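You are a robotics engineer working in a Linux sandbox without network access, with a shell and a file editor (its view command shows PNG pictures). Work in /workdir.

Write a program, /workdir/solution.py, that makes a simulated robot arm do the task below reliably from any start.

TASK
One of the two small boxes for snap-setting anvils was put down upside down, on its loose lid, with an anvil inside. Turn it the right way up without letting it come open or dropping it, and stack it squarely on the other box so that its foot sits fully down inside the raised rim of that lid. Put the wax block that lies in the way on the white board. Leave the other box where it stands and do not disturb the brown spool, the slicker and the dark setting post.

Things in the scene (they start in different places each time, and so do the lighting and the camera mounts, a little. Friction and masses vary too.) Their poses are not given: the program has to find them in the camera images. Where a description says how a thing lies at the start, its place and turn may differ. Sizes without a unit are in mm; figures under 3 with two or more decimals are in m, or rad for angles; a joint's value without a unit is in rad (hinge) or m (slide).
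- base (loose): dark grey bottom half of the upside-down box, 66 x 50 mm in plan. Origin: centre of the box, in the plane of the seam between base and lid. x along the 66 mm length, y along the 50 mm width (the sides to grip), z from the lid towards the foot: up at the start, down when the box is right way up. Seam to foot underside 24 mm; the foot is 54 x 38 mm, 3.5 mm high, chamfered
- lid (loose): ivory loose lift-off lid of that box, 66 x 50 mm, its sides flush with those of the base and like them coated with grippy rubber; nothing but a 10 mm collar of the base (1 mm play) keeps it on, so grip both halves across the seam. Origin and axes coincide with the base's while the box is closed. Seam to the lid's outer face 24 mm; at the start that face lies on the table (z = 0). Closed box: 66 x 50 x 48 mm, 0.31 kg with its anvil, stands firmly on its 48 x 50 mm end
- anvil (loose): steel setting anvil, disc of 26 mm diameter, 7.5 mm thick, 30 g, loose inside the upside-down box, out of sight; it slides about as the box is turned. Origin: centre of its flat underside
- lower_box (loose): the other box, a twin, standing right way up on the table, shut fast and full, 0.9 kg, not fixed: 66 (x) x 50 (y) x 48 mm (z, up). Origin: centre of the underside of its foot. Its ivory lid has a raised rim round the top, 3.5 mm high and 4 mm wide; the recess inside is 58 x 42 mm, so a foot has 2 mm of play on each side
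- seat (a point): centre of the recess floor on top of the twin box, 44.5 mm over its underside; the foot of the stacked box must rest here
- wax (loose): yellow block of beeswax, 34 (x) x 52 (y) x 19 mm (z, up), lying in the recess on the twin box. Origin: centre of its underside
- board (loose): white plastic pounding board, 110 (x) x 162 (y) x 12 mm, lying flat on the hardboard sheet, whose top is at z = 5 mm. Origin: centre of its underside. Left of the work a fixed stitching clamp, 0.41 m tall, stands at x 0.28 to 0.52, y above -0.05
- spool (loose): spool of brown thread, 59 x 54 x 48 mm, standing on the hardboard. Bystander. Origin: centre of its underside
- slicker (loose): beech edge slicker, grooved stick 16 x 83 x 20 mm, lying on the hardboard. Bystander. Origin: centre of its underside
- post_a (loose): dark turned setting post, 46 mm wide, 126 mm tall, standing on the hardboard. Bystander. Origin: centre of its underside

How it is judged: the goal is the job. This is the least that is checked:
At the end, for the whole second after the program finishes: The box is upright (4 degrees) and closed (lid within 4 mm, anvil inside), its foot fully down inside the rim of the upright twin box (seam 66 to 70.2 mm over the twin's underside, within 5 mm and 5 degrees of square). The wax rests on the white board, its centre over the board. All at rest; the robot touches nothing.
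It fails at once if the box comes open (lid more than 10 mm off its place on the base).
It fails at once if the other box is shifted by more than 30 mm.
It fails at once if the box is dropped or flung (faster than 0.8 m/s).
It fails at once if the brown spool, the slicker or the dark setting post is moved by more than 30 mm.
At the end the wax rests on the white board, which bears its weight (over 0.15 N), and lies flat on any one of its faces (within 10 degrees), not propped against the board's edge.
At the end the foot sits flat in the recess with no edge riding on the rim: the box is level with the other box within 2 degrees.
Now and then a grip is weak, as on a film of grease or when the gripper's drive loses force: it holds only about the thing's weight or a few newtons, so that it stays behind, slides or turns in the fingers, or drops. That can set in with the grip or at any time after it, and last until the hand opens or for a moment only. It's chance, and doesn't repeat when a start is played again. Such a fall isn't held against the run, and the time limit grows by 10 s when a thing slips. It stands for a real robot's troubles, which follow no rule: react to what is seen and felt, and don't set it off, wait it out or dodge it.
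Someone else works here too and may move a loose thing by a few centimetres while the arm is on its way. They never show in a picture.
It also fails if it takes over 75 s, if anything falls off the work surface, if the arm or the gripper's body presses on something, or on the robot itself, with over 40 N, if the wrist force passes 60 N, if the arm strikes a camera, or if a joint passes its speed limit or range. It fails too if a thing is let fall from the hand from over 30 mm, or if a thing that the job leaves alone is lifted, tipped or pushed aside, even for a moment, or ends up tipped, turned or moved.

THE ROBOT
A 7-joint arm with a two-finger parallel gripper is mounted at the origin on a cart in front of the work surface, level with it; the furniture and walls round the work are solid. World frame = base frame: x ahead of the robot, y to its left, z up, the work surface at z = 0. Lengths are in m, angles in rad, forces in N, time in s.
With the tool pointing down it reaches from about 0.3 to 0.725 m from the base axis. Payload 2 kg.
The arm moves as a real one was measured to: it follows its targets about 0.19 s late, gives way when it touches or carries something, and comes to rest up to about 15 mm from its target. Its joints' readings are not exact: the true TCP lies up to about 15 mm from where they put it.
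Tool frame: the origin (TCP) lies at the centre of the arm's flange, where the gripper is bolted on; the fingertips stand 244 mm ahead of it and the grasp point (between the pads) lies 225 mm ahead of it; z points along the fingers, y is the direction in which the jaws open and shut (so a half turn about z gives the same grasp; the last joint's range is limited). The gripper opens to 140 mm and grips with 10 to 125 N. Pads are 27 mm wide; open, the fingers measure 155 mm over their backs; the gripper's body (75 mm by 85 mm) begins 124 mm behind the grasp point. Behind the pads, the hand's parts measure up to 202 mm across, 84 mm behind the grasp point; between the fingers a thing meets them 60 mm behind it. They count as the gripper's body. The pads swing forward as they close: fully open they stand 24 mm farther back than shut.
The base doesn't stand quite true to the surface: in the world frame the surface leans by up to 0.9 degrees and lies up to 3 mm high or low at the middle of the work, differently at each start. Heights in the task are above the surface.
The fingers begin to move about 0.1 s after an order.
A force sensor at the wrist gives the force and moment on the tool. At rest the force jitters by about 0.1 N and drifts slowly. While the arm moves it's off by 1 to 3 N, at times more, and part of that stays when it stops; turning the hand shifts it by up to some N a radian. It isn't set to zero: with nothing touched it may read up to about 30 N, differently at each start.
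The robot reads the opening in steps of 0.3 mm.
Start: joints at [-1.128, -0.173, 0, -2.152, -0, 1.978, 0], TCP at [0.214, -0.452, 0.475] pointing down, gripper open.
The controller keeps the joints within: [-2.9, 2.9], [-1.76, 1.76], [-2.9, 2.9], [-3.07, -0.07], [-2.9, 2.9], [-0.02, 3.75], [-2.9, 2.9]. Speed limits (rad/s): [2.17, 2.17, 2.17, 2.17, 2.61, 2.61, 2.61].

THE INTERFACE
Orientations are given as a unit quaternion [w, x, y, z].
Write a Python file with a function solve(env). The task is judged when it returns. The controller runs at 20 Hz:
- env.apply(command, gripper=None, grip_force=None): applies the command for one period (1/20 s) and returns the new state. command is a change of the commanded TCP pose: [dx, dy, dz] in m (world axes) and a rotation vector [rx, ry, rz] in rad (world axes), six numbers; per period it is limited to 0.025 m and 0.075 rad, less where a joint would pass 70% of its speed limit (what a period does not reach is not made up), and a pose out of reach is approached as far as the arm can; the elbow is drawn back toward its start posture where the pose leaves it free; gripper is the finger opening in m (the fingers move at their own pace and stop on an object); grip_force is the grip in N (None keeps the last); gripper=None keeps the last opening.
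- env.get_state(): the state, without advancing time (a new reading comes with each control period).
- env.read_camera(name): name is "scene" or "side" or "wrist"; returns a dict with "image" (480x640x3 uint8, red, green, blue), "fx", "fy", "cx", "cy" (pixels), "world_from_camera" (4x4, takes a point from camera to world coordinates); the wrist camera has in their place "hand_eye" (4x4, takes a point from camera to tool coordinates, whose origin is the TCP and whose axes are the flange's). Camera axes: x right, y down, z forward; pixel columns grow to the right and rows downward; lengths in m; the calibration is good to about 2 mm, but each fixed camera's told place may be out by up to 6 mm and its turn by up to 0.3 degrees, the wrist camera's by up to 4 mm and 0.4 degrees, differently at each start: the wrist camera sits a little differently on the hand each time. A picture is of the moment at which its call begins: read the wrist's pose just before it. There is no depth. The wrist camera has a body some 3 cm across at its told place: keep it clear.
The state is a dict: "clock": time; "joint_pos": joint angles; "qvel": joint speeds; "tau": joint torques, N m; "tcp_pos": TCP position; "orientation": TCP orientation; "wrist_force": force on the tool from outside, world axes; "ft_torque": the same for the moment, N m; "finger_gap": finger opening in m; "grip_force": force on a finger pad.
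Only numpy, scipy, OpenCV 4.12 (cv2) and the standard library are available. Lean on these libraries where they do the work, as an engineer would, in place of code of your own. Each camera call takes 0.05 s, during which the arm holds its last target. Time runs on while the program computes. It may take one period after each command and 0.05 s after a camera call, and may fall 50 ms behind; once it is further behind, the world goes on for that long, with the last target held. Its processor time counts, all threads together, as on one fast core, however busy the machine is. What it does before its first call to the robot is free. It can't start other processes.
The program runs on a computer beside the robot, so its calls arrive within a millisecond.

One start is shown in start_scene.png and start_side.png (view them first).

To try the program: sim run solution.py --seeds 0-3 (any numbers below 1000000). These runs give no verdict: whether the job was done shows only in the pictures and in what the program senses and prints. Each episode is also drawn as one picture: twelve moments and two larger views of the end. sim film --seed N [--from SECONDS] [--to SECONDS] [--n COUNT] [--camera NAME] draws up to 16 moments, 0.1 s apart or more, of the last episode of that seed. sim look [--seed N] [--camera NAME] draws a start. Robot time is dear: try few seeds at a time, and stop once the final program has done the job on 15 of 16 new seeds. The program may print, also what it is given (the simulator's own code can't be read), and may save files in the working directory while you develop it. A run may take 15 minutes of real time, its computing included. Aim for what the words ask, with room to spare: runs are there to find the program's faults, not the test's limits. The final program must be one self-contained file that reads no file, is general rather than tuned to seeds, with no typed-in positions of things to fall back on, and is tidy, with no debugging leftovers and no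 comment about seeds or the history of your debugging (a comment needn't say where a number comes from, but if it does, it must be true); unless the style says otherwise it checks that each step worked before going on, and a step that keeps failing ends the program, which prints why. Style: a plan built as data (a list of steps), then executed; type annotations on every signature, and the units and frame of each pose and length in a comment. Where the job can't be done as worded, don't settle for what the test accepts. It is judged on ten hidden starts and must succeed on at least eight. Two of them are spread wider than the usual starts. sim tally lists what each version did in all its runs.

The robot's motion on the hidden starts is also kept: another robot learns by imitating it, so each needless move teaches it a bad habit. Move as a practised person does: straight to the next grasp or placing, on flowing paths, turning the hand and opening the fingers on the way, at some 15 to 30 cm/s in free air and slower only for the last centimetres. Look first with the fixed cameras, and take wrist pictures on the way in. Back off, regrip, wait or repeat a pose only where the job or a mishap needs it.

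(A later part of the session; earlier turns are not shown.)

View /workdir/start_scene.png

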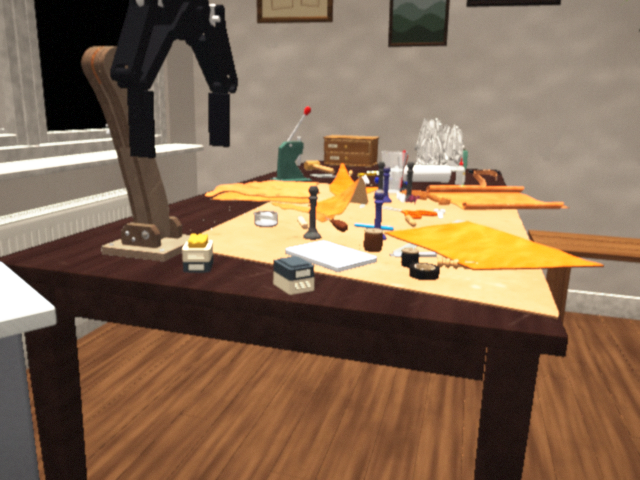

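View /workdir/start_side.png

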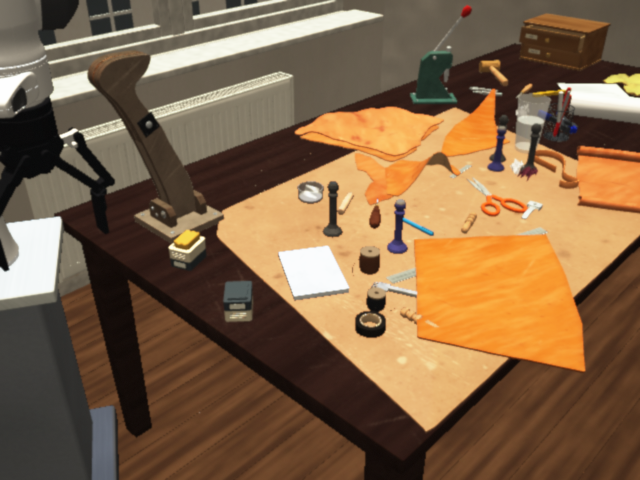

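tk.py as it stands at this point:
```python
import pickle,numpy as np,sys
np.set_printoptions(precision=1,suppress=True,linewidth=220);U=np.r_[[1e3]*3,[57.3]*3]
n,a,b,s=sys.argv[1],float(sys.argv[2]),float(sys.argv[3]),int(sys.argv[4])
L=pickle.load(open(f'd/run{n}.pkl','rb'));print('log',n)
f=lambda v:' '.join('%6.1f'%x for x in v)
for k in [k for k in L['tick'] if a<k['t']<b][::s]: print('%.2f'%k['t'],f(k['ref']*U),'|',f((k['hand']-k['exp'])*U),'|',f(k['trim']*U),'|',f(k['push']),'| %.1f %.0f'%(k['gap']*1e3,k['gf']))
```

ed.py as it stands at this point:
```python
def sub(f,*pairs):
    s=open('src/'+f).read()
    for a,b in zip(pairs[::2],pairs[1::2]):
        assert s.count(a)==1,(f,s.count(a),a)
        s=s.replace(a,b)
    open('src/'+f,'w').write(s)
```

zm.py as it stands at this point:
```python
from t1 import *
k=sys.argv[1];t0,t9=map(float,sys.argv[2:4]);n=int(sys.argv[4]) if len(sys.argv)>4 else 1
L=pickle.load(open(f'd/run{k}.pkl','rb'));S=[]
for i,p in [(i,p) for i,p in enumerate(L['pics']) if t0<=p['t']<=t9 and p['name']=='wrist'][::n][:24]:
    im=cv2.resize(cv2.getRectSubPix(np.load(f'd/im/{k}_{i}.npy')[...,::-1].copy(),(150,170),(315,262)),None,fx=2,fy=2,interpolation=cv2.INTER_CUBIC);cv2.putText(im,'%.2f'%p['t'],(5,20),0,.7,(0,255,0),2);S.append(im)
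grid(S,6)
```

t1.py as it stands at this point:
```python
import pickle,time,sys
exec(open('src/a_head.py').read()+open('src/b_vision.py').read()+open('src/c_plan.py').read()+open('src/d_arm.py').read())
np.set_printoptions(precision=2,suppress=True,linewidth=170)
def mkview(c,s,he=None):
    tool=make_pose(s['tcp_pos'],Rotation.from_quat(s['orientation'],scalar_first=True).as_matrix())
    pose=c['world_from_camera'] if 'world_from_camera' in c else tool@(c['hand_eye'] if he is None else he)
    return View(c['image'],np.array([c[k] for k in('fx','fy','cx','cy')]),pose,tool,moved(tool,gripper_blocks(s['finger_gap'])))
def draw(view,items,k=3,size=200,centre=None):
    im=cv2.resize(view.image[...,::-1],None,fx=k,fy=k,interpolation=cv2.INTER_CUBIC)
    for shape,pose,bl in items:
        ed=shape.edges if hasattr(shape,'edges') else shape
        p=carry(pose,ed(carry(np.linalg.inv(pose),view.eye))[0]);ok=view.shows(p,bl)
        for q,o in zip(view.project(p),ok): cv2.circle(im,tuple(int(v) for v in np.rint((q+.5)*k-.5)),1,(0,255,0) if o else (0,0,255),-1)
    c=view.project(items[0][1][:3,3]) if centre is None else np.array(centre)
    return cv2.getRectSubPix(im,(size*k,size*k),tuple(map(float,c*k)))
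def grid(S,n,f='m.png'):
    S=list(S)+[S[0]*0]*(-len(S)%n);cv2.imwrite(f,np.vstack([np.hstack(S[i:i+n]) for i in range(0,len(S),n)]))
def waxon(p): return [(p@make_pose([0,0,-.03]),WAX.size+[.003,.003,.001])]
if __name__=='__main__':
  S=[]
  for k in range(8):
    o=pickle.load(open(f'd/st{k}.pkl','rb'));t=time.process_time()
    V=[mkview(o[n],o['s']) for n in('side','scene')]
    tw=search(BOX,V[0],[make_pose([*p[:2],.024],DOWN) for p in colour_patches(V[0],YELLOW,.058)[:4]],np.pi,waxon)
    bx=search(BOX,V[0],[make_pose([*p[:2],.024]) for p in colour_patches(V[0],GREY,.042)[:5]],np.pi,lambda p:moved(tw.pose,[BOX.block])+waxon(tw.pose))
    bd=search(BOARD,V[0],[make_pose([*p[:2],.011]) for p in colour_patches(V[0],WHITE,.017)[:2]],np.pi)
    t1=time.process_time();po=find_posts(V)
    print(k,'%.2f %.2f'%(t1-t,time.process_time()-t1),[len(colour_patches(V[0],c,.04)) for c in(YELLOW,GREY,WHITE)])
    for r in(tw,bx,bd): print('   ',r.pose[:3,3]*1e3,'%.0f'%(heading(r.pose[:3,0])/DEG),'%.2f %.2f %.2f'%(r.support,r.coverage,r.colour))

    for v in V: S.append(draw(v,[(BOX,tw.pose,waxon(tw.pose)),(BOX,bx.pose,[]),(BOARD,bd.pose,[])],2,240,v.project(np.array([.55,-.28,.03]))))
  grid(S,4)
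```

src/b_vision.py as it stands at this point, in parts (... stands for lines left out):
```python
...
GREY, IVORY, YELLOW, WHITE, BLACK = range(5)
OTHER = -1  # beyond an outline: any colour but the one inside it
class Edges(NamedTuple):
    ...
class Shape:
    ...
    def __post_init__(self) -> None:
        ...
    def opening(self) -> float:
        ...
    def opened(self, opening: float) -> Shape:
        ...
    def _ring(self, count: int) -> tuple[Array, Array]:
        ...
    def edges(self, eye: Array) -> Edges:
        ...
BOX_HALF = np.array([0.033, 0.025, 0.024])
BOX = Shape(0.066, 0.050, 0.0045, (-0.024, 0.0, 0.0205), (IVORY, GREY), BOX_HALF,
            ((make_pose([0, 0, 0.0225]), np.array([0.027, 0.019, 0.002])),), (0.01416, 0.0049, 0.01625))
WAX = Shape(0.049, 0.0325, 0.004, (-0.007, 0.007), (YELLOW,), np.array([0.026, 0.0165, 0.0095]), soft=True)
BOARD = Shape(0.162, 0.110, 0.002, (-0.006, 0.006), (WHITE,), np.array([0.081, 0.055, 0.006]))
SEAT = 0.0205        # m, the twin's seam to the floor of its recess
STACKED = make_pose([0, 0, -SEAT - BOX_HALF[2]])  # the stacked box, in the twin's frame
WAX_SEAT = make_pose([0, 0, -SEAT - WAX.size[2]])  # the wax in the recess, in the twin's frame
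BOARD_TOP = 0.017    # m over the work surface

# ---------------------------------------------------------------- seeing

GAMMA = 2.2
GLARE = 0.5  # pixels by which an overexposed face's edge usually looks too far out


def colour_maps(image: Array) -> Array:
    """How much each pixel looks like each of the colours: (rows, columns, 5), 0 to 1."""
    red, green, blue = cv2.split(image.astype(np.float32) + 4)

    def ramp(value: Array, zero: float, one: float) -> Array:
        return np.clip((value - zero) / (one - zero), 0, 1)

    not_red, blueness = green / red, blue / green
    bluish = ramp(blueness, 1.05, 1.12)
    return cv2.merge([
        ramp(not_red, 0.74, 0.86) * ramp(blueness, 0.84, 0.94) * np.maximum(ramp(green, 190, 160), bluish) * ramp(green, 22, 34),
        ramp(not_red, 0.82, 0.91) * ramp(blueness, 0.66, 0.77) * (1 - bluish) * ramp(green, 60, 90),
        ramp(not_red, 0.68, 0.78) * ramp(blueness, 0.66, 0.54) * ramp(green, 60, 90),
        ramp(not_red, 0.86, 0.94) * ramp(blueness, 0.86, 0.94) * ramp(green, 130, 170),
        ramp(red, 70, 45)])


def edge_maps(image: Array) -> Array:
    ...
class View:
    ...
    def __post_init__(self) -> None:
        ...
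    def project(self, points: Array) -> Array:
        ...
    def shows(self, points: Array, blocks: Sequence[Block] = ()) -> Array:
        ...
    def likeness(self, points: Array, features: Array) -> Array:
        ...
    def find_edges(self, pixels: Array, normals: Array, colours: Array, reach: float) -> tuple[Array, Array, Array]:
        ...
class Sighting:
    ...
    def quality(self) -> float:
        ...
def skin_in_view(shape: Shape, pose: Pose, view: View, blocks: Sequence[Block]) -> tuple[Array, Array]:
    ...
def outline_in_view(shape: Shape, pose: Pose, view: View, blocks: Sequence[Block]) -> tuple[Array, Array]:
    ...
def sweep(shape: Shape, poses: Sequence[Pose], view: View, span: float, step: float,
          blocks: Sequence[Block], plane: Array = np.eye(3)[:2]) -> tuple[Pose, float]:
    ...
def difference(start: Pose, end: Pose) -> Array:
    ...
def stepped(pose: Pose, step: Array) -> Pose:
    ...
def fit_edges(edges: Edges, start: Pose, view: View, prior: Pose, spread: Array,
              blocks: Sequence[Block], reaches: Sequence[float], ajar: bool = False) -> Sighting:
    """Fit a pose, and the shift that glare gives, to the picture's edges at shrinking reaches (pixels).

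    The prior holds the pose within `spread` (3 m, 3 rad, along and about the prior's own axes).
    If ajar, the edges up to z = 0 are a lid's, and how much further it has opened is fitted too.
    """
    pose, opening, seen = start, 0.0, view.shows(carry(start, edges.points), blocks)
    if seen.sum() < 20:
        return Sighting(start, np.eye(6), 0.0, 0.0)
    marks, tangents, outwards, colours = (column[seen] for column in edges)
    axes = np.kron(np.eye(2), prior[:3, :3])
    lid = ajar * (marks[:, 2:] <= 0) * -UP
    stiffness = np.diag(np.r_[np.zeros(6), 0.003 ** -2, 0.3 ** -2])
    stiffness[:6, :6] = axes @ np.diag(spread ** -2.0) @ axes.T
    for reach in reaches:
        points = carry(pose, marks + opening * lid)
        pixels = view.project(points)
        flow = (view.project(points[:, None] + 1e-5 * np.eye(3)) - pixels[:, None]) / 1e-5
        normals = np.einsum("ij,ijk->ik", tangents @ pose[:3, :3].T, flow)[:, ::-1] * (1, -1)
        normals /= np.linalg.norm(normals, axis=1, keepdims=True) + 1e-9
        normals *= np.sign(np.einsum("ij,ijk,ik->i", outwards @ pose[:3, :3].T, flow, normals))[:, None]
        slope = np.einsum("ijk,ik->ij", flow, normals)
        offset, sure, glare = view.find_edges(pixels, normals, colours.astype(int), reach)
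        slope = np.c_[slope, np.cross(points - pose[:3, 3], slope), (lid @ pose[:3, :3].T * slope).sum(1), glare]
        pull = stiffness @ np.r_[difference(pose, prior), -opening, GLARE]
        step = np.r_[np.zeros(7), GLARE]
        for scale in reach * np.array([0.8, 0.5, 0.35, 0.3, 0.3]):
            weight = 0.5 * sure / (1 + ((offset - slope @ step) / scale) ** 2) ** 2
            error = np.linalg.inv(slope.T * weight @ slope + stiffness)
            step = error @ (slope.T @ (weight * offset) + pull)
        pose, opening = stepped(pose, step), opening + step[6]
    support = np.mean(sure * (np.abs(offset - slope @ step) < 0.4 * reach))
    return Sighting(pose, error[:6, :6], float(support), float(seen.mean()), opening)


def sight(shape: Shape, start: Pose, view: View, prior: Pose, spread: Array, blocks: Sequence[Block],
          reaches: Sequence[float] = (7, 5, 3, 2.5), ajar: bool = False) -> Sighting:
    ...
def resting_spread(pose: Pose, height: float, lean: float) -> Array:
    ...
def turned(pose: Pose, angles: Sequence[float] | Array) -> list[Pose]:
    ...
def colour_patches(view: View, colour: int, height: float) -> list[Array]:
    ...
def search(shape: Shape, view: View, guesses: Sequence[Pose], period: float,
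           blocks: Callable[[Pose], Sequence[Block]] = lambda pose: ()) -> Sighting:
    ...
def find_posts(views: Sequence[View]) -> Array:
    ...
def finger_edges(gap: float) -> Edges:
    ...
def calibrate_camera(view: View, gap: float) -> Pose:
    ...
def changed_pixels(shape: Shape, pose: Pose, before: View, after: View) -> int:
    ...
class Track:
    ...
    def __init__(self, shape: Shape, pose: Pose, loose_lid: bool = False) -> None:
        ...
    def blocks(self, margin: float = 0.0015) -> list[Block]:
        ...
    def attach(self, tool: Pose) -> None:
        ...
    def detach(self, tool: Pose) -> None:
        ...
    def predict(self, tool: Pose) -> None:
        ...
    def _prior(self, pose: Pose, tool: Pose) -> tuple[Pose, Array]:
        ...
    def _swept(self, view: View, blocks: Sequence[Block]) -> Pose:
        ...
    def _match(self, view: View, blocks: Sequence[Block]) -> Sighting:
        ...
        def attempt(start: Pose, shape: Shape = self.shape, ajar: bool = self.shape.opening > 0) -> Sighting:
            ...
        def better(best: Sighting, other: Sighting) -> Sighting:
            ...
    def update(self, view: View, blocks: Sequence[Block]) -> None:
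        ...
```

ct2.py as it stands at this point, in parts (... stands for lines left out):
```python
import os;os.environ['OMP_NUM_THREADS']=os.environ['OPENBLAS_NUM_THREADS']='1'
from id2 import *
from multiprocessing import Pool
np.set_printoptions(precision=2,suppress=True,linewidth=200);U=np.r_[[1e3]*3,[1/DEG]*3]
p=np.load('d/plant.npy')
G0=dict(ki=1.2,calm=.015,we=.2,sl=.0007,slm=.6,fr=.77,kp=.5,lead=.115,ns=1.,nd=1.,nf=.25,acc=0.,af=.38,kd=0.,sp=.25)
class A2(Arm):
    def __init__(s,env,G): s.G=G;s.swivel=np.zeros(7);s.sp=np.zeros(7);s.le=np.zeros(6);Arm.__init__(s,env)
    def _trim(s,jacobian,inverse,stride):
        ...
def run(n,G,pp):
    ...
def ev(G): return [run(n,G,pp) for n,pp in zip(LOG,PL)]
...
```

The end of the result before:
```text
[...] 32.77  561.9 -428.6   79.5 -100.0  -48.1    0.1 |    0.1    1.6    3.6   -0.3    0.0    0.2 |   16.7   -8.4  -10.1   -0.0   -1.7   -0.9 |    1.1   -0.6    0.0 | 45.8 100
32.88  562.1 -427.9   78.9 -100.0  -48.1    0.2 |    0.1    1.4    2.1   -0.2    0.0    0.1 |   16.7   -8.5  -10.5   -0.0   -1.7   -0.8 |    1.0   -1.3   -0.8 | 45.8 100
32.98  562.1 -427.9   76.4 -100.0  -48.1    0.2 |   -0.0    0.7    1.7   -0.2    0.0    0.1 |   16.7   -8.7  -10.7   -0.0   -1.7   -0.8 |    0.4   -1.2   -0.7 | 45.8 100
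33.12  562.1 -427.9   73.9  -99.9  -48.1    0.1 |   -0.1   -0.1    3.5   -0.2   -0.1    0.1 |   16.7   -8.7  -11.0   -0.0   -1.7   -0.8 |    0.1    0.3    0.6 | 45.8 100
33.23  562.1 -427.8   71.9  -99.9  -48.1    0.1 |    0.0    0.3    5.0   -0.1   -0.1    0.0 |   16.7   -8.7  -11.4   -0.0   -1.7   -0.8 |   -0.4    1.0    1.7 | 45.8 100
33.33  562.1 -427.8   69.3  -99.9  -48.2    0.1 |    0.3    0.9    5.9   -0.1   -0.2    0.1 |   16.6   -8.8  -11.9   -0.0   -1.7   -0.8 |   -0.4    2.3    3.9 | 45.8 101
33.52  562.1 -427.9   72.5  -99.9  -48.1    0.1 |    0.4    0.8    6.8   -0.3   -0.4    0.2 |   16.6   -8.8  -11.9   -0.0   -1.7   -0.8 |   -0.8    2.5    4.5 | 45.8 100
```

```bash
cd /workdir && python3 - <<'EOF'
from t1 import *
for n in (9,10,11,5):
    T=pickle.load(open(f'd/run{n}.pkl','rb'))['tick'];t=np.array([k['t'] for k in T]);q=np.array([k['q'] for k in T]);v=np.diff(q,axis=0)/np.diff(t)[:,None]/JOINT_SPEED
    print('log',n)
    for i in range(0,len(v)-12,12):
        j=np.abs(v[i:i+12]).max(0);k=T[i]
        print('%.1f'%t[i],'j%d %.2f'%(j.argmax()+1,j.max()),'ref',(k['ref'][3:5]/DEG).round(),'trim',(k['trim']*np.r_[[1e3]*3,[57.3]*3]).round(1),'err',((k['hand']-k['exp'])*np.r_[[1e3]*3,[57.3]*3]).round(1)) if n in(9,11) and t[i]<25 else 0
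EOF
```

```text
log 9
0.6 j7 0.47 ref [-65.  -0.] trim [ 0. -0.  0. -0.  0.  0.] err [-0.1 -0.   0.   0.  -0.   0. ]
1.4 j7 0.49 ref [-107.   10.] trim [ 0.1 -0.  -0.   0.   0.  -0. ] err [-1.9 -1.6  3.   0.1 -0.2  0.3]
2.1 j7 0.22 ref [-139.   18.] trim [ 0.1 -0.  -0.1  0.   0.  -0. ] err [-1.5  1.3 -0.7  0.8 -0.2  0.1]
2.8 j6 0.03 ref [-140.   18.] trim [ 0.1 -0.3 -0.1  0.   0.  -0.1] err [ 0.4  1.7 -0.9 -0.   0.  -0.1]
3.5 j2 0.08 ref [-140.   18.] trim [-0.1 -0.6 -0.3 -0.  -0.  -0.2] err [ 0.2 -0.3  1.9  0.1 -0.   0.1]
4.2 j7 0.21 ref [-140.   18.] trim [-0.3 -0.5 -0.2  0.  -0.  -0.2] err [ 1.8 -3.6 -0.2 -0.1  0.1  0.4]
5.0 j7 0.21 ref [-140.   15.] trim [-0.3 -0.5 -0.1  0.  -0.  -0.2] err [-2.8 -0.7  0.7 -0.  -0.1 -0.1]
5.7 j2 0.03 ref [-141.   13.] trim [-0.2 -0.6 -0.  -0.  -0.  -0.2] err [-1.5 -1.3 -0.5 -0.  -0.  -0.1]
6.4 j3 0.04 ref [-141.   13.] trim [-0.  -0.4 -0.3 -0.  -0.  -0.3] err [1.  0.3 3.8 0.1 0.1 0.2]
7.0 j4 0.34 ref [-141.   13.] trim [ 0.1 -0.5 -0.2 -0.1  0.  -0.2] err [ 0.9 -1.7 -3.2 -0.1 -0.1  0.1]
7.7 j7 0.51 ref [-137.   24.] trim [-0.1 -0.5  0.1 -0.1  0.  -0.2] err [ 3.3 -0.1  0.3 -0.   0.1 -0.3]
8.4 j7 0.47 ref [-129.   45.] trim [-0.2 -0.5  0.1 -0.1  0.  -0.2] err [-0.9  2.1 -1.8 -0.3 -0.8 -0.9]
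9.1 j2 0.11 ref [-126.   54.] trim [-0.4 -0.6  0.1 -0.1  0.  -0.2] err [ 1.3 -1.6 -3.8 -0.6  0.1 -0.3]
9.8 j2 0.05 ref [-125.   54.] trim [-0.9 -0.8  0.4 -0.  -0.  -0.2] err [-0.4  3.4 -0.9 -0.1  0.1 -0.4]
10.5 j1 0.03 ref [-125.   54.] trim [-1.4 -1.   0.3 -0.1 -0.  -0.2] err [-0.2  0.8 -0.2 -0.2  0.  -0.2]
11.2 j2 0.11 ref [-125.   54.] trim [-1.5 -1.1  0.6 -0.1 -0.  -0.2] err [ 0.4  0.5 -2.3 -0.1  0.1 -0.2]
11.9 j5 0.20 ref [-124.   53.] trim [-1.9 -1.   1.3 -0.1 -0.  -0.3] err [ 1.1 -1.4 -0.9  0.  -0.   0.1]
12.6 j5 0.29 ref [-106.   40.] trim [-1.9 -1.   1.3 -0.1 -0.  -0.2] err [ 1.7 -1.9  0.5  0.  -0.2  0.5]
13.3 j6 0.35 ref [-72.  15.] trim [-1.9 -1.   1.3 -0.1 -0.  -0.2] err [ 1.8  0.5 -2.7 -0.3  0.4  0.1]
14.0 j7 0.65 ref [-38. -11.] trim [-1.9 -0.9  1.3 -0.1 -0.  -0.2] err [ 2.8 -0.3 -0.4 -0.3  0.   0.2]
14.7 j7 0.67 ref [-11. -31.] trim [-2.1 -1.   1.3 -0.1 -0.1 -0.1] err [-2.8  3.7 -0.7 -3.   2.3  0.5]
15.4 j7 0.29 ref [ -6. -34.] trim [-3.2 -1.9  0.5 -0.2 -0.5  0.3] err [-1.8  3.5 -3.  -2.9  2.6  0.9]
16.1 j7 0.48 ref [ -6. -34.] trim [-5.3 -3.1 -1.1 -0.7 -1.4  1.4] err [-0.5  0.8 -1.1 -1.9  1.1  0.7]
16.8 j5 0.49 ref [ -6. -22.] trim [-6.8 -3.  -2.  -0.8 -1.6  1.9] err [-1.7  0.8 -2.2 -1.7  1.3  0.6]
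17.5 j4 0.55 ref [-7. 16.] trim [-7.  -3.3 -2.2 -0.9 -1.7  2. ] err [ 0.8  2.1  2.3 -1.3  0.5  0.1]
18.2 j4 0.52 ref [-8. 32.] trim [-7.  -3.4 -2.3 -0.8 -1.7  2.1] err [ 4.4 -5.6  0.5 -1.4 -2.2 -1.8]
19.0 j4 0.05 ref [-8. 32.] trim [-3.8 -4.6 -3.2 -0.  -1.1  2.2] err [-3.5 -2.  -0.6 -1.2 -1.3 -1.7]
19.7 j6 0.03 ref [-8. 32.] trim [ 0.4 -6.4 -5.4  1.  -0.5  2.5] err [-1.6 -0.9  1.  -1.1 -0.9 -1.2]
20.3 j6 0.10 ref [-8. 32.] trim [ 2.1 -7.4 -7.   1.5 -0.1  2.7] err [-1.1  0.4 -1.  -0.9 -0.7 -0.8]
21.0 j4 0.38 ref [-8. 32.] trim [ 3.6 -8.2 -7.2  1.8  0.2  3. ] err [-2.4 -2.9 -2.2 -0.5  0.1 -1. ]
21.7 j7 0.48 ref [ 1. 16.] trim [ 3.6 -8.1 -7.1  1.9  0.2  3. ] err [ 1.3 -3.2 -0.9 -0.7 -0.2 -0.6]
22.4 j7 0.61 ref [ 20. -19.] trim [ 3.6 -8.1 -7.1  1.9  0.2  3. ] err [-0.5  6.7 -0.7 -0.8 -0.3  1.6]
23.1 j2 0.47 ref [ 37. -51.] trim [ 3.6 -8.2 -7.1  1.8  0.1  3. ] err [-6.7 10.2 -0.3 -2.5  1.1  3.2]
23.8 j3 0.06 ref [ 40. -57.] trim [ 3.5 -8.8 -7.2  1.6 -0.2  3.2] err [-2.9  5.5 -6.8 -5.4  0.7  5.1]
24.5 j3 0.05 ref [ 39. -57.] trim [  1.9 -11.2  -8.8   0.7  -1.4   3.6] err [-0.6  4.6  4.1 -3.4 -0.2  3.6]
log 10
log 11
0.5 j2 0.32 ref [-65.  -0.] trim [ 0.  0. -0.  0.  0. -0.] err [-0.1  0.   0.   0.  -0.   0. ]
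1.2 j4 0.47 ref [-79.   7.] trim [ 0.1 -0.1 -0.1  0.   0.  -0. ] err [-0.9  1.2  3.   0.4 -0.3  0.1]
1.9 j4 0.50 ref [-98.  17.] trim [ 0.2 -0.1 -0.2  0.   0.  -0. ] err [-9.7  0.2  6.   1.  -0.5  0. ]
2.6 j2 0.02 ref [-100.   18.] trim [ 3.  -1.  -1.5  0.1 -0.1 -0.4] err [-10.4   1.7   7.1   0.9  -0.3  -0.2]
3.3 j6 0.06 ref [-101.   18.] trim [ 7.8 -3.1 -5.1  0.1 -0.4 -1. ] err [-8.   3.   4.5  0.6  0.  -0.4]
4.0 j4 0.05 ref [-101.   18.] trim [10.8 -4.3 -7.2  0.1 -0.5 -1.4] err [-1.8 -1.7  2.7  0.4 -0.4  0.3]
4.7 j6 0.07 ref [-101.   18.] trim [11.7 -4.2 -8.5  0.4 -0.4 -1.5] err [-0.7 -1.1  1.6  0.2 -0.2  0.2]
5.4 j4 0.36 ref [-100.   19.] trim [12.  -4.1 -8.8  0.5 -0.3 -1.6] err [ 0.5 -0.7 -4.1  0.2 -0.1  0.2]
6.1 j4 0.36 ref [-92.  17.] trim [12.1 -4.  -8.6  0.5 -0.3 -1.6] err [ 2.3 -1.6 -1.5  0.3 -0.1  0.3]
6.8 j1 0.16 ref [-79.  14.] trim [12.1 -4.  -8.6  0.5 -0.3 -1.6] err [-0.9 -0.5 -0.8  0.1 -0.1  0.1]
7.5 j4 0.16 ref [-71.  17.] trim [12.3 -4.  -8.7  0.5 -0.3 -1.6] err [-1.  -2.2  0.5 -0.1 -0.2  0.3]
8.2 j3 0.04 ref [-70.  18.] trim [13.  -4.2 -8.8  0.6 -0.1 -1.6] err [-1.3  0.5 -0.6  0.2 -0.1  0.2]
8.9 j6 0.07 ref [-70.  19.] trim [ 13.7  -4.2 -10.1   0.6   0.   -1.6] err [ 0.2 -0.   2.3  0.2  0.1  0.3]
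9.6 j4 0.18 ref [-71.  19.] trim [ 13.7  -4.2 -10.2   0.6   0.1  -1.7] err [ 0.6 -0.  -6.5 -0.   0.1  0.1]
10.3 j4 0.23 ref [-82.  27.] trim [13.6 -4.2 -9.9  0.6  0.1 -1.7] err [ 3.9  1.5 -2.7  0.5 -0.5  0.3]
11.0 j1 0.23 ref [-107.   43.] trim [13.6 -4.2 -9.8  0.6  0.1 -1.7] err [ 3.2 -0.6 -3.4  0.7 -0.6  0.5]
11.7 j1 0.21 ref [-128.   56.] trim [13.6 -4.2 -9.8  0.6  0.1 -1.7] err [ 0.3  1.3  1.8  0.4 -0.7  0.5]
12.4 j2 0.09 ref [-130.   58.] trim [13.6 -4.3 -9.8  0.7  0.2 -1.6] err [-0.8 -1.3  1.2  0.4 -0.2  0.7]
13.1 j3 0.04 ref [-130.   58.] trim [13.6 -4.6 -9.9  0.8  0.2 -1.6] err [ 0.2 -0.1 -0.4  0.2 -0.1  0.3]
13.8 j6 0.05 ref [-130.   58.] trim [13.4 -4.7 -9.7  0.9  0.2 -1.6] err [ 1.  -0.1  1.3  0.4  0.1  0.4]
14.5 j6 0.05 ref [-130.   58.] trim [ 13.2  -4.7 -10.6   0.9   0.3  -1.6] err [1.4 0.2 1.5 0.7 0.1 0.6]
15.1 j3 0.03 ref [-130.   58.] trim [13.1 -4.8 -9.6  1.   0.3 -1.6] err [-0.2 -0.3 -0.5  0.   0.   0.1]
15.8 j2 0.10 ref [-130.   58.] trim [13.4 -4.8 -9.3  1.   0.3 -1.6] err [-0.   1.  -2.8  0.   0.  -0.1]
16.5 j7 0.32 ref [-130.   56.] trim [13.3 -4.8 -8.2  1.1  0.3 -1.6] err [ 0.9 -1.6 -2.7  0.1 -0.1  0.2]
17.2 j7 0.50 ref [-130.   27.] trim [13.3 -4.7 -8.1  1.1  0.3 -1.6] err [-0.5  0.8 -0.8 -0.1 -0.1 -0.8]
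17.9 j7 0.45 ref [-130.  -11.] trim [13.4 -4.7 -8.1  1.   0.3 -1.6] err [-4.2  5.  -0.3  0.2  1.  -0.4]
18.6 j1 0.10 ref [-130.  -31.] trim [13.7 -4.6 -8.   0.9  0.3 -1.6] err [-4.3  5.2 -4.4  0.8  0.7 -1.8]
19.3 j7 0.14 ref [-130.  -31.] trim [14.8 -3.9 -7.3  0.4  0.1 -1.6] err [-4.8  1.9 -0.2  0.5 -0.2 -1. ]
20.0 j5 0.48 ref [-131.  -20.] trim [15.2 -3.5 -7.4  0.3 -0.1 -1.5] err [-0.9  2.9 -4.3  0.7  0.3 -1.2]
20.7 j7 0.48 ref [-131.   18.] trim [15.2 -3.5 -7.3  0.3 -0.1 -1.5] err [-3.5  2.4 -1.   0.4 -0.3 -0.7]
21.4 j7 0.08 ref [-131.   40.] trim [15.3 -3.6 -7.4  0.3 -0.2 -1.6] err [-1.6 -2.  -1.6  0.2 -0.1  0.2]
22.0 j2 0.01 ref [-131.   40.] trim [15.6 -3.3 -6.8  0.4 -0.2 -1.6] err [-0.9 -0.5  0.4 -0.  -0.  -0. ]
22.7 j2 0.12 ref [-131.   40.] trim [15.9 -3.2 -6.   0.4 -0.1 -1.6] err [ 0.5 -0.5 -1.9  0.3  0.   0.3]
23.4 j5 0.31 ref [-131.   38.] trim [15.9 -3.1 -5.6  0.4 -0.1 -1.6] err [ 0.9 -2.7 -0.8  0.3 -0.   0.4]
24.1 j5 0.46 ref [-121.   10.] trim [16.  -3.  -5.5  0.4 -0.  -1.6] err [-1.   4.2 -1.2 -0.1  0.7 -0.4]
24.8 j5 0.44 ref [-108.  -27.] trim [16.1 -3.1 -5.5  0.4 -0.1 -1.6] err [-8.7  6.2 -2.  -0.1  0.9 -1.1]
log 5
```

```bash
cd /workdir && cat > ov.py <<'EOF'
from t1 import *
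S=[]
for a in sys.argv[1:]:
    k,t=a.split(':');L=pickle.load(open(f'd/run{k}.pkl','rb'));us=[u for u in L['upd'] if L['pics'][u['pic']]['t']<=float(t)];i=us[-1]['pic'];us=[u for u in us if u['pic']==i];p=L['pics'][i]
    v=View(np.load(f'd/im/{k}_{i}.npy'),p['lens'],p['pose'],p['tool'],p['blocks'])
    im=draw(v,[(BOX,u['pose'],u['blocks']) for u in us],4,160,v.project(np.mean([u['pose'][:3,3] for u in us],0)));cv2.putText(im,'%s %.2f'%(k,p['t']),(5,20),0,.7,(0,255,0),2);S.append(im)
grid(S,3)
EOF
python3 ov.py 11:28.85 11:34.8 11:99 9:99 10:31.1 10:99; python3 an.py 11 u 27 29 | cut -c1-150; python3 an.py 11 u 37 39 | cut -c1-150; python3 tk.py 10 29.5 33 2
```

View /workdir/m.png

```text
27.22   box m0 [ 17.2   0.1 252.5   0.3 -48.7  -0.2] sd [0.3 0.6 0.3] [ 0.   0.1  0.1 -0.1  0.  -0. ] 0.90 0.77 1.00 0.00
27.22  twin m0 [ 557.  -457.6   27.6   79.8   -0.3  179.8] sd [0.3 0.6 0.5] [-0.2 -0.1 -0.2  0.1 -0.  -0.3] 0.97 0.72 1.00 0.00
27.57   box m0 [ 17.2   0.1 252.5   0.3 -48.7  -0.2] sd [0.3 0.6 0.3] [-0.  -0.1  0.  -0.1  0.   0. ] 0.91 0.77 1.00 0.00
27.57  twin m0 [ 557.  -457.6   27.6   79.8   -0.3  179.8] sd [0.3 0.5 0.5] [ 0.  -0.1 -0.1  0.1  0.   0.1] 0.97 0.73 1.00 0.00
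27.93   box m0 [ 17.3   0.1 252.6   0.3 -48.7  -0.2] sd [0.3 0.6 0.3] [-0.  -0.2 -0.  -0.   0.  -0. ] 0.91 0.77 0.96 0.00
27.93  twin m0 [ 557.  -457.6   27.6   79.8   -0.3  179.8] sd [0.3 0.5 0.4] [-0.   0.1  0.   0.  -0.  -0.1] 0.97 0.73 1.00 0.00
28.27   box m0 [ 17.3   0.1 252.6   0.4 -48.7  -0.2] sd [0.3 0.6 0.3] [-0. -0.  0. -0.  0. -0.] 0.92 0.77 0.97 0.00
28.27  twin m0 [ 556.9 -457.6   27.5   79.8   -0.3  179.8] sd [0.3 0.5 0.4] [-0.1 -0.2 -0.2  0.1 -0.   0. ] 0.97 0.71 0.99 0.00
28.62   box m0 [ 17.2   0.1 252.5   0.4 -48.7  -0.2] sd [0.3 0.6 0.3] [ 0.   0.1  0.  -0.  -0.  -0. ] 0.92 0.77 1.00 0.00
28.62  twin m0 [ 556.9 -457.7   27.5   79.9   -0.3  179.8] sd [0.3 0.5 0.4] [-0.  -0.6 -0.3 -0.2  0.1  0.2] 0.87 0.69 1.00 0.00
28.77   box m0 [ 17.2   0.2 252.5   0.4 -48.7  -0.2] sd [0.3 0.6 0.3] [ 0.   0.1  0.  -0.   0.  -0. ] 0.92 0.77 1.00 0.00
28.77  twin m0 [ 557.  -457.7   27.4   79.9   -0.3  179.8] sd [0.3 0.5 0.4] [ 0.1 -0.3 -0.3 -0.   0.   0.2] 0.96 0.58 1.00 0.00
37.08   box m0 [ 547.9 -455.8   68.6 -100.7    0.3  179.9] sd [0.5 0.5 0.5] [-0.2 -0.1 -0.   0.1  0.2  0.1] 0.94 1.00 0.95 0.00
37.08  twin m0 [ 550.  -455.6   21.3   79.6   -0.  -179.9] sd [0.7 0.7 1.1] [-0.7  0.4  0.8  0.4  0.1  0.2] 0.69 0.68 0.97 0.00 | [-0.8  0.5  0.9  0.4
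37.43   box m0 [ 547.5 -456.    68.2 -100.6    0.3  179.9] sd [0.5 0.5 0.5] [-0.1 -0.  -0.1  0.1  0.1  0.1] 0.89 1.00 0.94 0.00
37.43  twin m0 [ 549.8 -455.8   20.8   79.6   -0.1 -179.8] sd [0.7 0.6 1. ] [ 0.1 -0.2 -0.4  0.1  0.1 -0.1] 0.82 0.62 0.93 0.00
37.78   box m0 [ 547.7 -455.7   67.6 -100.5    0.4  179.8] sd [0.6 0.5 0.5] [ 0.2 -0.1 -0.2  0.2  0.1  0.3] 0.85 1.00 0.92 0.00
37.78  twin m0 [ 550.  -455.    20.5   79.6   -0.1 -179.8] sd [0.7 0.6 0.9] [ 0.1  0.  -0.2  0.   0.1  0. ] 0.81 0.58 1.00 0.00
38.12   box m0 [ 547.4 -454.9   66.9 -100.7    0.4  179.8] sd [0.8 0.5 0.7] [-0.3  0.2  0.2 -0.2  0.1 -0.5] 0.88 1.00 1.00 0.00
38.12  twin m0 [ 549.7 -453.5   20.2   79.6   -0.1 -179.8] sd [1.2 0.8 1.4] [-2.2  1.4  2.6 -0.1 -0.1 -0.1] 0.86 0.47 1.00 0.00
log 10
29.53  409.7 -244.5   71.9   36.9  -52.4   -0.3 |   -0.4    2.4    0.1   -1.6    0.0    1.9 |   -8.3   -9.0  -11.9   -0.7    0.6    1.8 |   -0.2    0.1    0.3 | 45.8 100
29.68  409.7 -244.5   71.9   36.9  -52.3   -0.3 |   -0.1    2.5   -0.2   -1.4    0.0    1.7 |   -8.4   -9.1  -11.9   -0.8    0.5    1.8 |    0.4    0.3    0.1 | 45.8 100
29.78  409.7 -244.5   71.8   36.9  -52.3   -0.3 |    0.0    2.2   -0.0   -1.3    0.0    1.6 |   -8.6   -9.1  -11.9   -0.9    0.5    1.8 |    0.3    0.3    0.1 | 45.8 100
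29.88  409.8 -244.5   71.8   36.9  -52.3   -0.3 |    0.0    1.9    0.2   -1.3   -0.0    1.5 |   -8.8   -9.2  -11.9   -1.0    0.4    1.8 |    0.4    0.1   -0.0 | 45.8 100
30.03  409.8 -244.5   71.8   36.9  -52.2   -0.3 |   -0.0    1.6    0.3   -1.1   -0.0    1.3 |   -8.9   -9.2  -11.9   -1.0    0.3    1.8 |    0.2    0.1    0.1 | 45.8 100
30.13  409.8 -244.5   71.8   36.9  -52.2   -0.2 |    0.0    1.6    0.2   -1.1   -0.0    1.3 |   -9.0   -9.2  -11.9   -1.1    0.3    1.8 |    0.1   -0.1    0.0 | 45.8 100
30.23  409.8 -244.5   71.8   36.9  -52.2   -0.2 |    0.2    1.6    0.1   -1.0   -0.0    1.2 |   -9.1   -9.2  -11.9   -1.2    0.2    1.8 |   -0.1   -0.2    0.3 | 45.8 100
30.38  409.9 -244.5   69.3   36.8  -52.1   -0.2 |    0.3    1.4    0.2   -0.9   -0.0    1.0 |   -9.2   -9.3  -11.9   -1.3    0.2    1.9 |   -0.1   -0.5   -0.0 | 45.8 100
30.48  409.9 -244.5   67.3   36.8  -52.1   -0.2 |    0.2    1.0    1.1   -0.8    0.0    0.9 |   -9.4   -9.3  -11.9   -1.3    0.1    1.9 |    0.3   -0.8   -0.4 | 45.8 100
30.58  409.9 -244.5   64.8   36.8  -52.1   -0.2 |    0.1    0.7    2.2   -0.6    0.0    0.7 |   -9.4   -9.3  -12.1   -1.4    0.1    1.9 |   -0.1   -0.4   -0.2 | 45.8 100
30.73  410.0 -244.4   62.3   36.8  -51.9   -0.2 |   -0.4    1.2    2.0   -0.6    0.1    0.7 |   -9.5   -9.4  -12.4   -1.4    0.1    1.9 |    0.2   -0.2    0.2 | 45.8 100
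30.83  410.1 -244.4   60.3   36.8  -51.9   -0.2 |   -0.7    1.2    1.6   -0.6   -0.0    0.7 |   -9.5   -9.4  -12.6   -1.4    0.0    1.9 |   -1.2   -0.3    2.0 | 45.8 100
30.93  410.1 -244.4   57.7   36.8  -51.8   -0.2 |   -0.7    1.0    3.1   -0.4   -0.2    0.5 |   -9.5   -9.5  -12.8   -1.5    0.0    1.9 |   -2.3    0.8    4.5 | 45.8 100
31.13  410.0 -244.4   60.4   36.8  -51.9   -0.2 |   -0.7    1.0    4.0   -0.3   -0.3    0.4 |   -9.5   -9.5  -13.0   -1.5    0.0    1.9 |   -3.2    0.7    5.2 | 45.8 100
31.23  410.0 -244.4   60.7   36.8  -51.9   -0.2 |   -0.6    1.1    4.3   -0.3   -0.3    0.4 |   -9.4   -9.5  -13.4   -1.5    0.0    1.9 |   -3.1    0.4    3.9 | 45.8 100
31.33  410.0 -244.4   62.6   36.8  -51.9   -0.2 |   -0.5    1.1    4.4   -0.4   -0.4    0.4 |   -9.3   -9.5  -13.7   -1.6    0.0    1.9 |   -2.5    0.4    2.3 | 45.8 100
31.48  409.9 -244.6   68.1   36.7  -51.1   -0.1 |   -0.2    1.1    2.1   -0.3   -0.4    0.4 |   -9.2   -9.5  -14.0   -1.6    0.1    1.9 |   -0.5   -0.1   -0.9 | 45.8 100
31.58  409.5 -245.1   71.0   36.7  -50.6   -0.1 |    0.0    1.1    0.4   -0.4   -0.2    0.6 |   -9.2   -9.5  -14.1   -1.7    0.1    1.9 |    1.8    0.1   -2.5 | 45.8 100
31.68  409.3 -245.2   71.4   36.7  -50.4   -0.1 |    0.7    1.4   -1.3   -0.4   -0.0    0.8 |   -9.2   -9.4  -14.0   -1.7    0.1    1.9 |    3.0    0.3   -3.5 | 45.8 100
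31.83  409.2 -245.4   71.5   36.6  -50.7   -0.1 |    1.1    0.8   -1.1   -0.0    0.1    0.1 |   -9.4   -9.5  -13.9   -1.7    0.0    1.8 |    3.2   -0.2   -4.4 | 45.8 100
31.93  409.1 -245.5   71.6   36.6  -50.8   -0.1 |    0.6    0.2   -1.1   -0.0    0.1    0.0 |   -9.6   -9.5  -13.8   -1.7    0.0    1.8 |    2.7    0.0   -3.9 | 45.8 100
32.03  409.1 -245.5   69.9   36.6  -50.9   -0.1 |    0.0   -0.8   -1.3   -0.2    0.3    0.0 |   -9.6   -9.6  -13.7   -1.7    0.0    1.8 |    2.4   -0.4   -2.9 | 45.8 100
32.18  409.0 -245.6   67.0   36.6  -51.1   -0.0 |   -0.2   -0.2    0.2   -0.4    0.2    0.2 |   -9.7   -9.6  -13.7   -1.7   -0.0    1.9 |    0.0    0.1   -1.4 | 45.8 100
32.28  408.9 -245.7   65.1   36.6  -51.3   -0.0 |   -0.2    0.5    0.4   -0.4    0.2    0.4 |   -9.7   -9.6  -13.8   -1.7   -0.0    1.9 |    0.2    0.1   -0.6 | 45.8 100
32.38  408.9 -245.7   63.1   36.6  -51.3   -0.0 |   -0.4    0.4    0.3   -0.3    0.3    0.4 |   -9.7   -9.7  -13.9   -1.7   -0.1    1.9 |   -1.1   -0.6    0.4 | 45.8 100
32.53  408.7 -245.8   60.1   36.7  -51.5   -0.1 |   -0.5    0.2    2.3   -0.2   -0.0    0.3 |   -9.7   -9.7  -14.0   -1.7   -0.1    1.9 |   -2.7    0.3    4.1 | 45.8 100
32.68  408.9 -245.7   63.5   36.6  -51.3   -0.0 |   -0.8    0.3    2.1   -0.2   -0.3    0.2 |   -9.7   -9.7  -14.0   -1.7   -0.1    1.9 |   -2.5    0.3    4.7 | 45.8 100
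32.78  408.9 -245.7   63.5   36.6  -51.3   -0.0 |   -0.1    0.6    2.3   -0.2   -0.4    0.2 |   -9.7   -9.7  -14.0   -1.7   -0.1    1.9 |   -1.6    0.4    3.8 | 55.6 0
32.88  408.8 -245.7   63.6   36.6  -51.3   -0.0 |    1.9    0.5    3.3   -0.0   -0.5    0.0 |   -9.8   -9.7  -14.1   -1.7   -0.1    1.9 |   -0.1   -0.0    3.1 | 70.8 0
```

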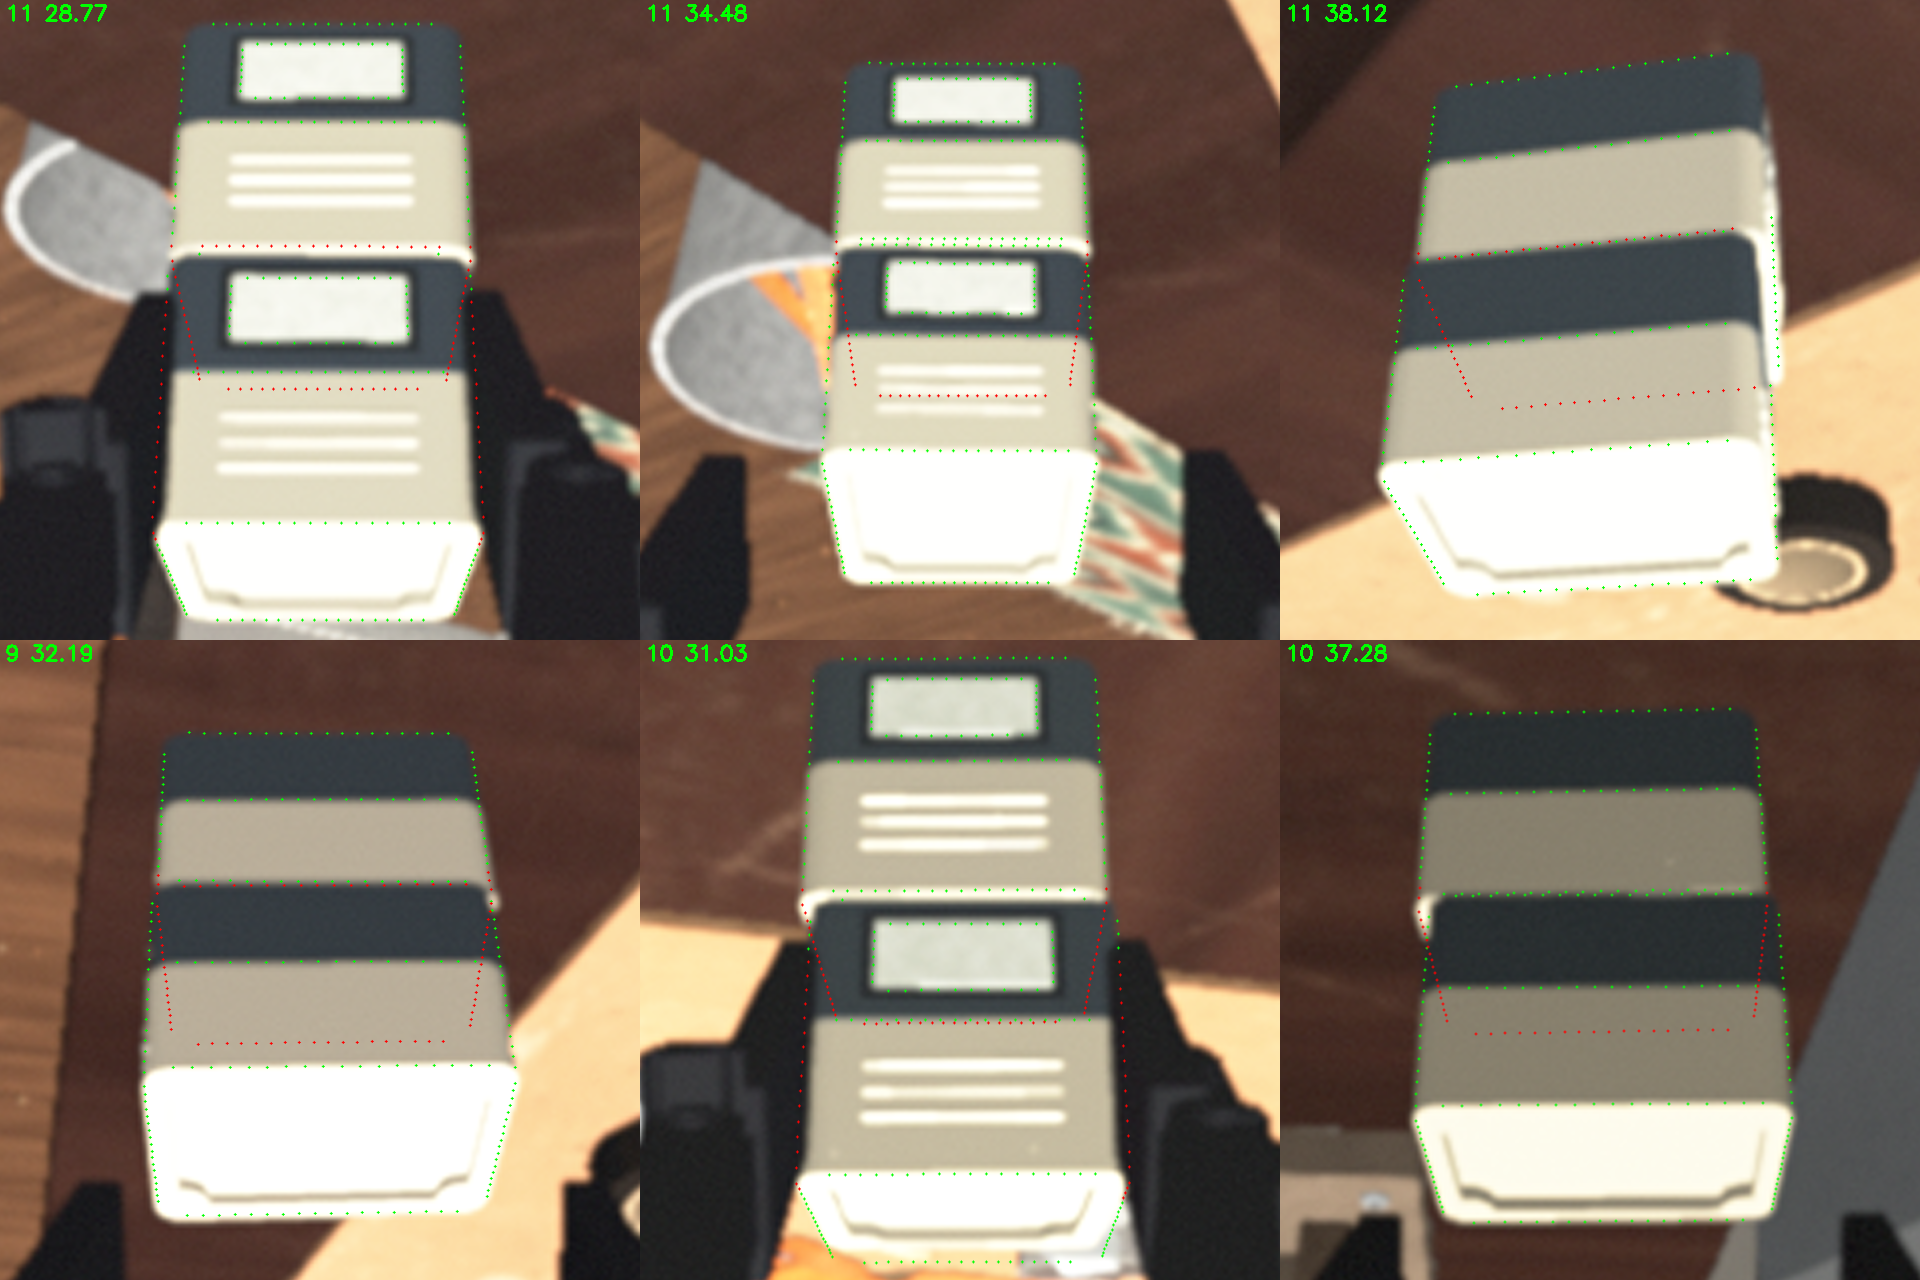

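```bash
cd /workdir && python3 - <<'EOF'
from ed import sub
sub('b_vision.py',
'''    bluish = ramp(blueness, 1.05, 1.12)
''','''    bluish, burnt_tan = ramp(blueness, 1.05, 1.12), ramp(red, 248, 255) * ramp(blueness, 0.89, 0.83)
''','(1 - bluish) * ramp','(1 - bluish - burnt_tan) * ramp',
'weight = 0.5 * sure / (1 +','weight = 0.5 * sure / (1 + GW * glare ** 2) / (1 +','GAMMA = 2.2\n','GAMMA = 2.2\nGW = 0\n')
EOF
cat > st.py <<'EOF'
import os;os.environ['OMP_NUM_THREADS']=os.environ['OPENBLAS_NUM_THREADS']='1'
from t1 import *
import t1
from multiprocessing import Pool
U=np.r_[[1e3]*3,[1/DEG]*3];np.set_printoptions(precision=1)
def go(a):
    k,kw=a
    for n,v in kw.items(): setattr(t1,n,v)
    L=pickle.load(open(f'd/run{k}.pkl','rb'));T={};last=None;out=[]
    tr_=[e[0] for e in L['ev'] if e[1]=='release'];t0=tr_[1];tend=[p['t'] for p in L['pics'] if p['name']=='side'][-1]
    def rep(eye):
        tw,bx=T['twin'].pose,T['box'].pose
        if (eye-tw[:3,3])@tw[:3,0]>0: tw=tw@make_pose([0,0,0],about('z',np.pi))
        if bx[:3,0]@tw[:3,0]<0: bx=bx@make_pose([0,0,0],about('z',np.pi))
        rel=np.linalg.inv(tw)@bx;d=difference(STACKED,rel);e=carry(rel,np.array([-.033,0,.0205]))-[-.033,0,-.024]
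        return '%5.1f %5.1f %5.1f p%5.1f ez%5.1f'%(*d[:3]*1e3,d[4]/DEG,e[2]*1e3)
    for i,p in enumerate(L['pics']):
        if p['name']!='wrist' or p['t']<t0: continue
        us=[u for u in L['upd'] if u['pic']==i]
        if not us: continue
        v=View(np.load(f'd/im/{k}_{i}.npy'),p['lens'],p['pose'],p['tool'],p['blocks'])
        if p['t']>tr_[-1] and not out or p['t']>tend and len(out)==1: out.append(rep(eye))
        for u in us:
            tr=T.setdefault(u['name'],Track(BOX,u['before'],u['name']=='box'))
            if u['grip'] is not None and tr.grip is None: tr.attach(v.tool)
            if u['grip'] is None and tr.grip is not None: tr.detach(last)
        for tr in T.values(): tr.predict(v.tool)
        for u in us: T[u['name']].update(v,[b for n,o in T.items() if n!=u['name'] for b in o.blocks()])
        last=v.tool
        if p['t']<tend: eye=v.eye
    out.append(rep(eye));return '%3d  '%k+'  |  '.join(out)
if __name__=='__main__':
  with Pool(4) as P:
    for kw in eval(sys.argv[1]):
        print(kw);print('\n'.join(P.map(go,[(k,kw) for k in eval(sys.argv[2])])))
EOF
python3 st.py "[dict(GW=0),dict(GW=2),dict(GW=8),dict(GW=2,GLARE=.7)]" "3,4,5,7,9,10,11"
```

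```text
{'GW': 0}
  3    1.9  -0.4  -0.3 p  0.4 ez -0.1  |    1.6   0.7   0.6 p -0.4 ez  0.3
  4   -0.6  -0.4  -2.0 p  0.5 ez -1.7  |    0.1  -0.2  -1.7 p  0.7 ez -1.3
  5    4.2  -1.4  -0.3 p  0.8 ez  0.2  |    2.4  -1.0  -1.2 p  1.0 ez -0.6
  7    1.4   0.1  -0.5 p  0.5 ez -0.2  |    1.2   0.1  -0.2 p -0.0 ez -0.2
  9    0.8  -1.7  -0.1 p  0.4 ez  0.1  |    0.8  -1.6   0.2 p -0.3 ez  0.0  |   -0.9  -2.4  -1.2 p -0.3 ez -1.4
 10   -2.0  -0.4  -1.1 p -1.4 ez -1.9  |   -1.4  -0.2  -0.1 p  0.2 ez -0.0  |   -1.7  -0.8  -0.2 p -0.1 ez -0.3
 11   -0.5   0.2  -1.5 p  0.2 ez -1.4  |   -0.1   0.4  -1.8 p  0.6 ez -1.4  |    1.8   2.0  -1.9 p -0.3 ez -2.1
{'GW': 2}
  3    1.6  -0.5  -0.5 p  0.3 ez -0.3  |    1.4   0.6   0.4 p -0.2 ez  0.3
  4   -0.9  -0.5  -2.1 p  0.6 ez -1.8  |    0.2  -0.2  -1.7 p  0.8 ez -1.2
  5    4.6  -1.4  -0.2 p  0.9 ez  0.3  |    2.3  -1.0  -1.4 p  1.1 ez -0.8
  7    1.2   0.3  -0.6 p  0.5 ez -0.3  |    1.4   0.2  -0.2 p  0.0 ez -0.2
  9    1.2  -1.8  -0.1 p  0.4 ez  0.1  |    0.9  -1.4   0.3 p -0.3 ez  0.1  |   -0.8  -2.3  -1.1 p -0.1 ez -1.2
 10   -1.8  -0.5  -1.3 p -1.0 ez -1.9  |   -1.8  -0.3  -0.4 p  0.3 ez -0.2  |   -1.7  -0.9  -0.2 p -0.1 ez -0.2
 11   -0.8   0.0  -1.7 p  0.3 ez -1.5  |    0.3   0.5  -1.7 p  0.7 ez -1.3  |    1.6   2.2  -2.1 p -0.2 ez -2.2
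{'GW': 8}
  3    1.6  -0.6  -0.5 p  0.4 ez -0.3  |    1.4   0.5   0.4 p -0.2 ez  0.2
  4   -1.3  -0.6  -2.3 p  0.5 ez -2.0  |    0.2  -0.2  -1.7 p  0.9 ez -1.2
  5    4.7  -1.4  -0.2 p  0.9 ez  0.3  |    2.3  -1.0  -1.4 p  1.1 ez -0.8
  7    1.3   0.3  -0.6 p  0.5 ez -0.3  |    1.5   0.5  -0.1 p  0.0 ez -0.1
  9    1.3  -1.8  -0.1 p  0.4 ez  0.1  |    0.9  -1.4   0.3 p -0.3 ez  0.1  |   -0.7  -2.1  -0.8 p -0.1 ez -0.8
 10   -1.1  -0.5  -0.9 p -1.2 ez -1.5  |   -2.2  -0.3  -0.7 p  0.5 ez -0.4  |   -1.6  -0.8  -0.2 p -0.1 ez -0.3
 11   -1.3  -0.0  -1.9 p  0.3 ez -1.7  |    0.4   0.5  -1.7 p  0.8 ez -1.2  |    1.5   2.3  -2.2 p -0.2 ez -2.3
{'GW': 2, 'GLARE': 0.7}
  3    1.6  -0.6  -0.5 p  0.3 ez -0.3  |    1.5   0.5   0.4 p -0.2 ez  0.3
  4   -0.9  -0.5  -2.1 p  0.6 ez -1.8  |    0.3  -0.2  -1.6 p  0.8 ez -1.2
  5    4.7  -1.4  -0.2 p  0.9 ez  0.3  |    2.4  -1.0  -1.3 p  1.1 ez -0.7
  7    1.2   0.3  -0.6 p  0.5 ez -0.3  |    1.5   0.2  -0.2 p  0.0 ez -0.2
  9    1.3  -1.8  -0.1 p  0.4 ez  0.1  |    0.9  -1.4   0.3 p -0.3 ez  0.1  |   -0.8  -2.2  -0.9 p -0.1 ez -1.0
 10   -1.7  -0.5  -0.8 p -1.6 ez -1.7  |   -2.1  -0.3  -0.6 p  0.5 ez -0.3  |   -1.6  -0.9  -0.1 p -0.1 ez -0.2
 11   -0.8   0.0  -1.7 p  0.3 ez -1.6  |    0.5   0.5  -1.6 p  0.7 ez -1.2  |    1.6   2.2  -2.1 p -0.3 ez -2.3
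```

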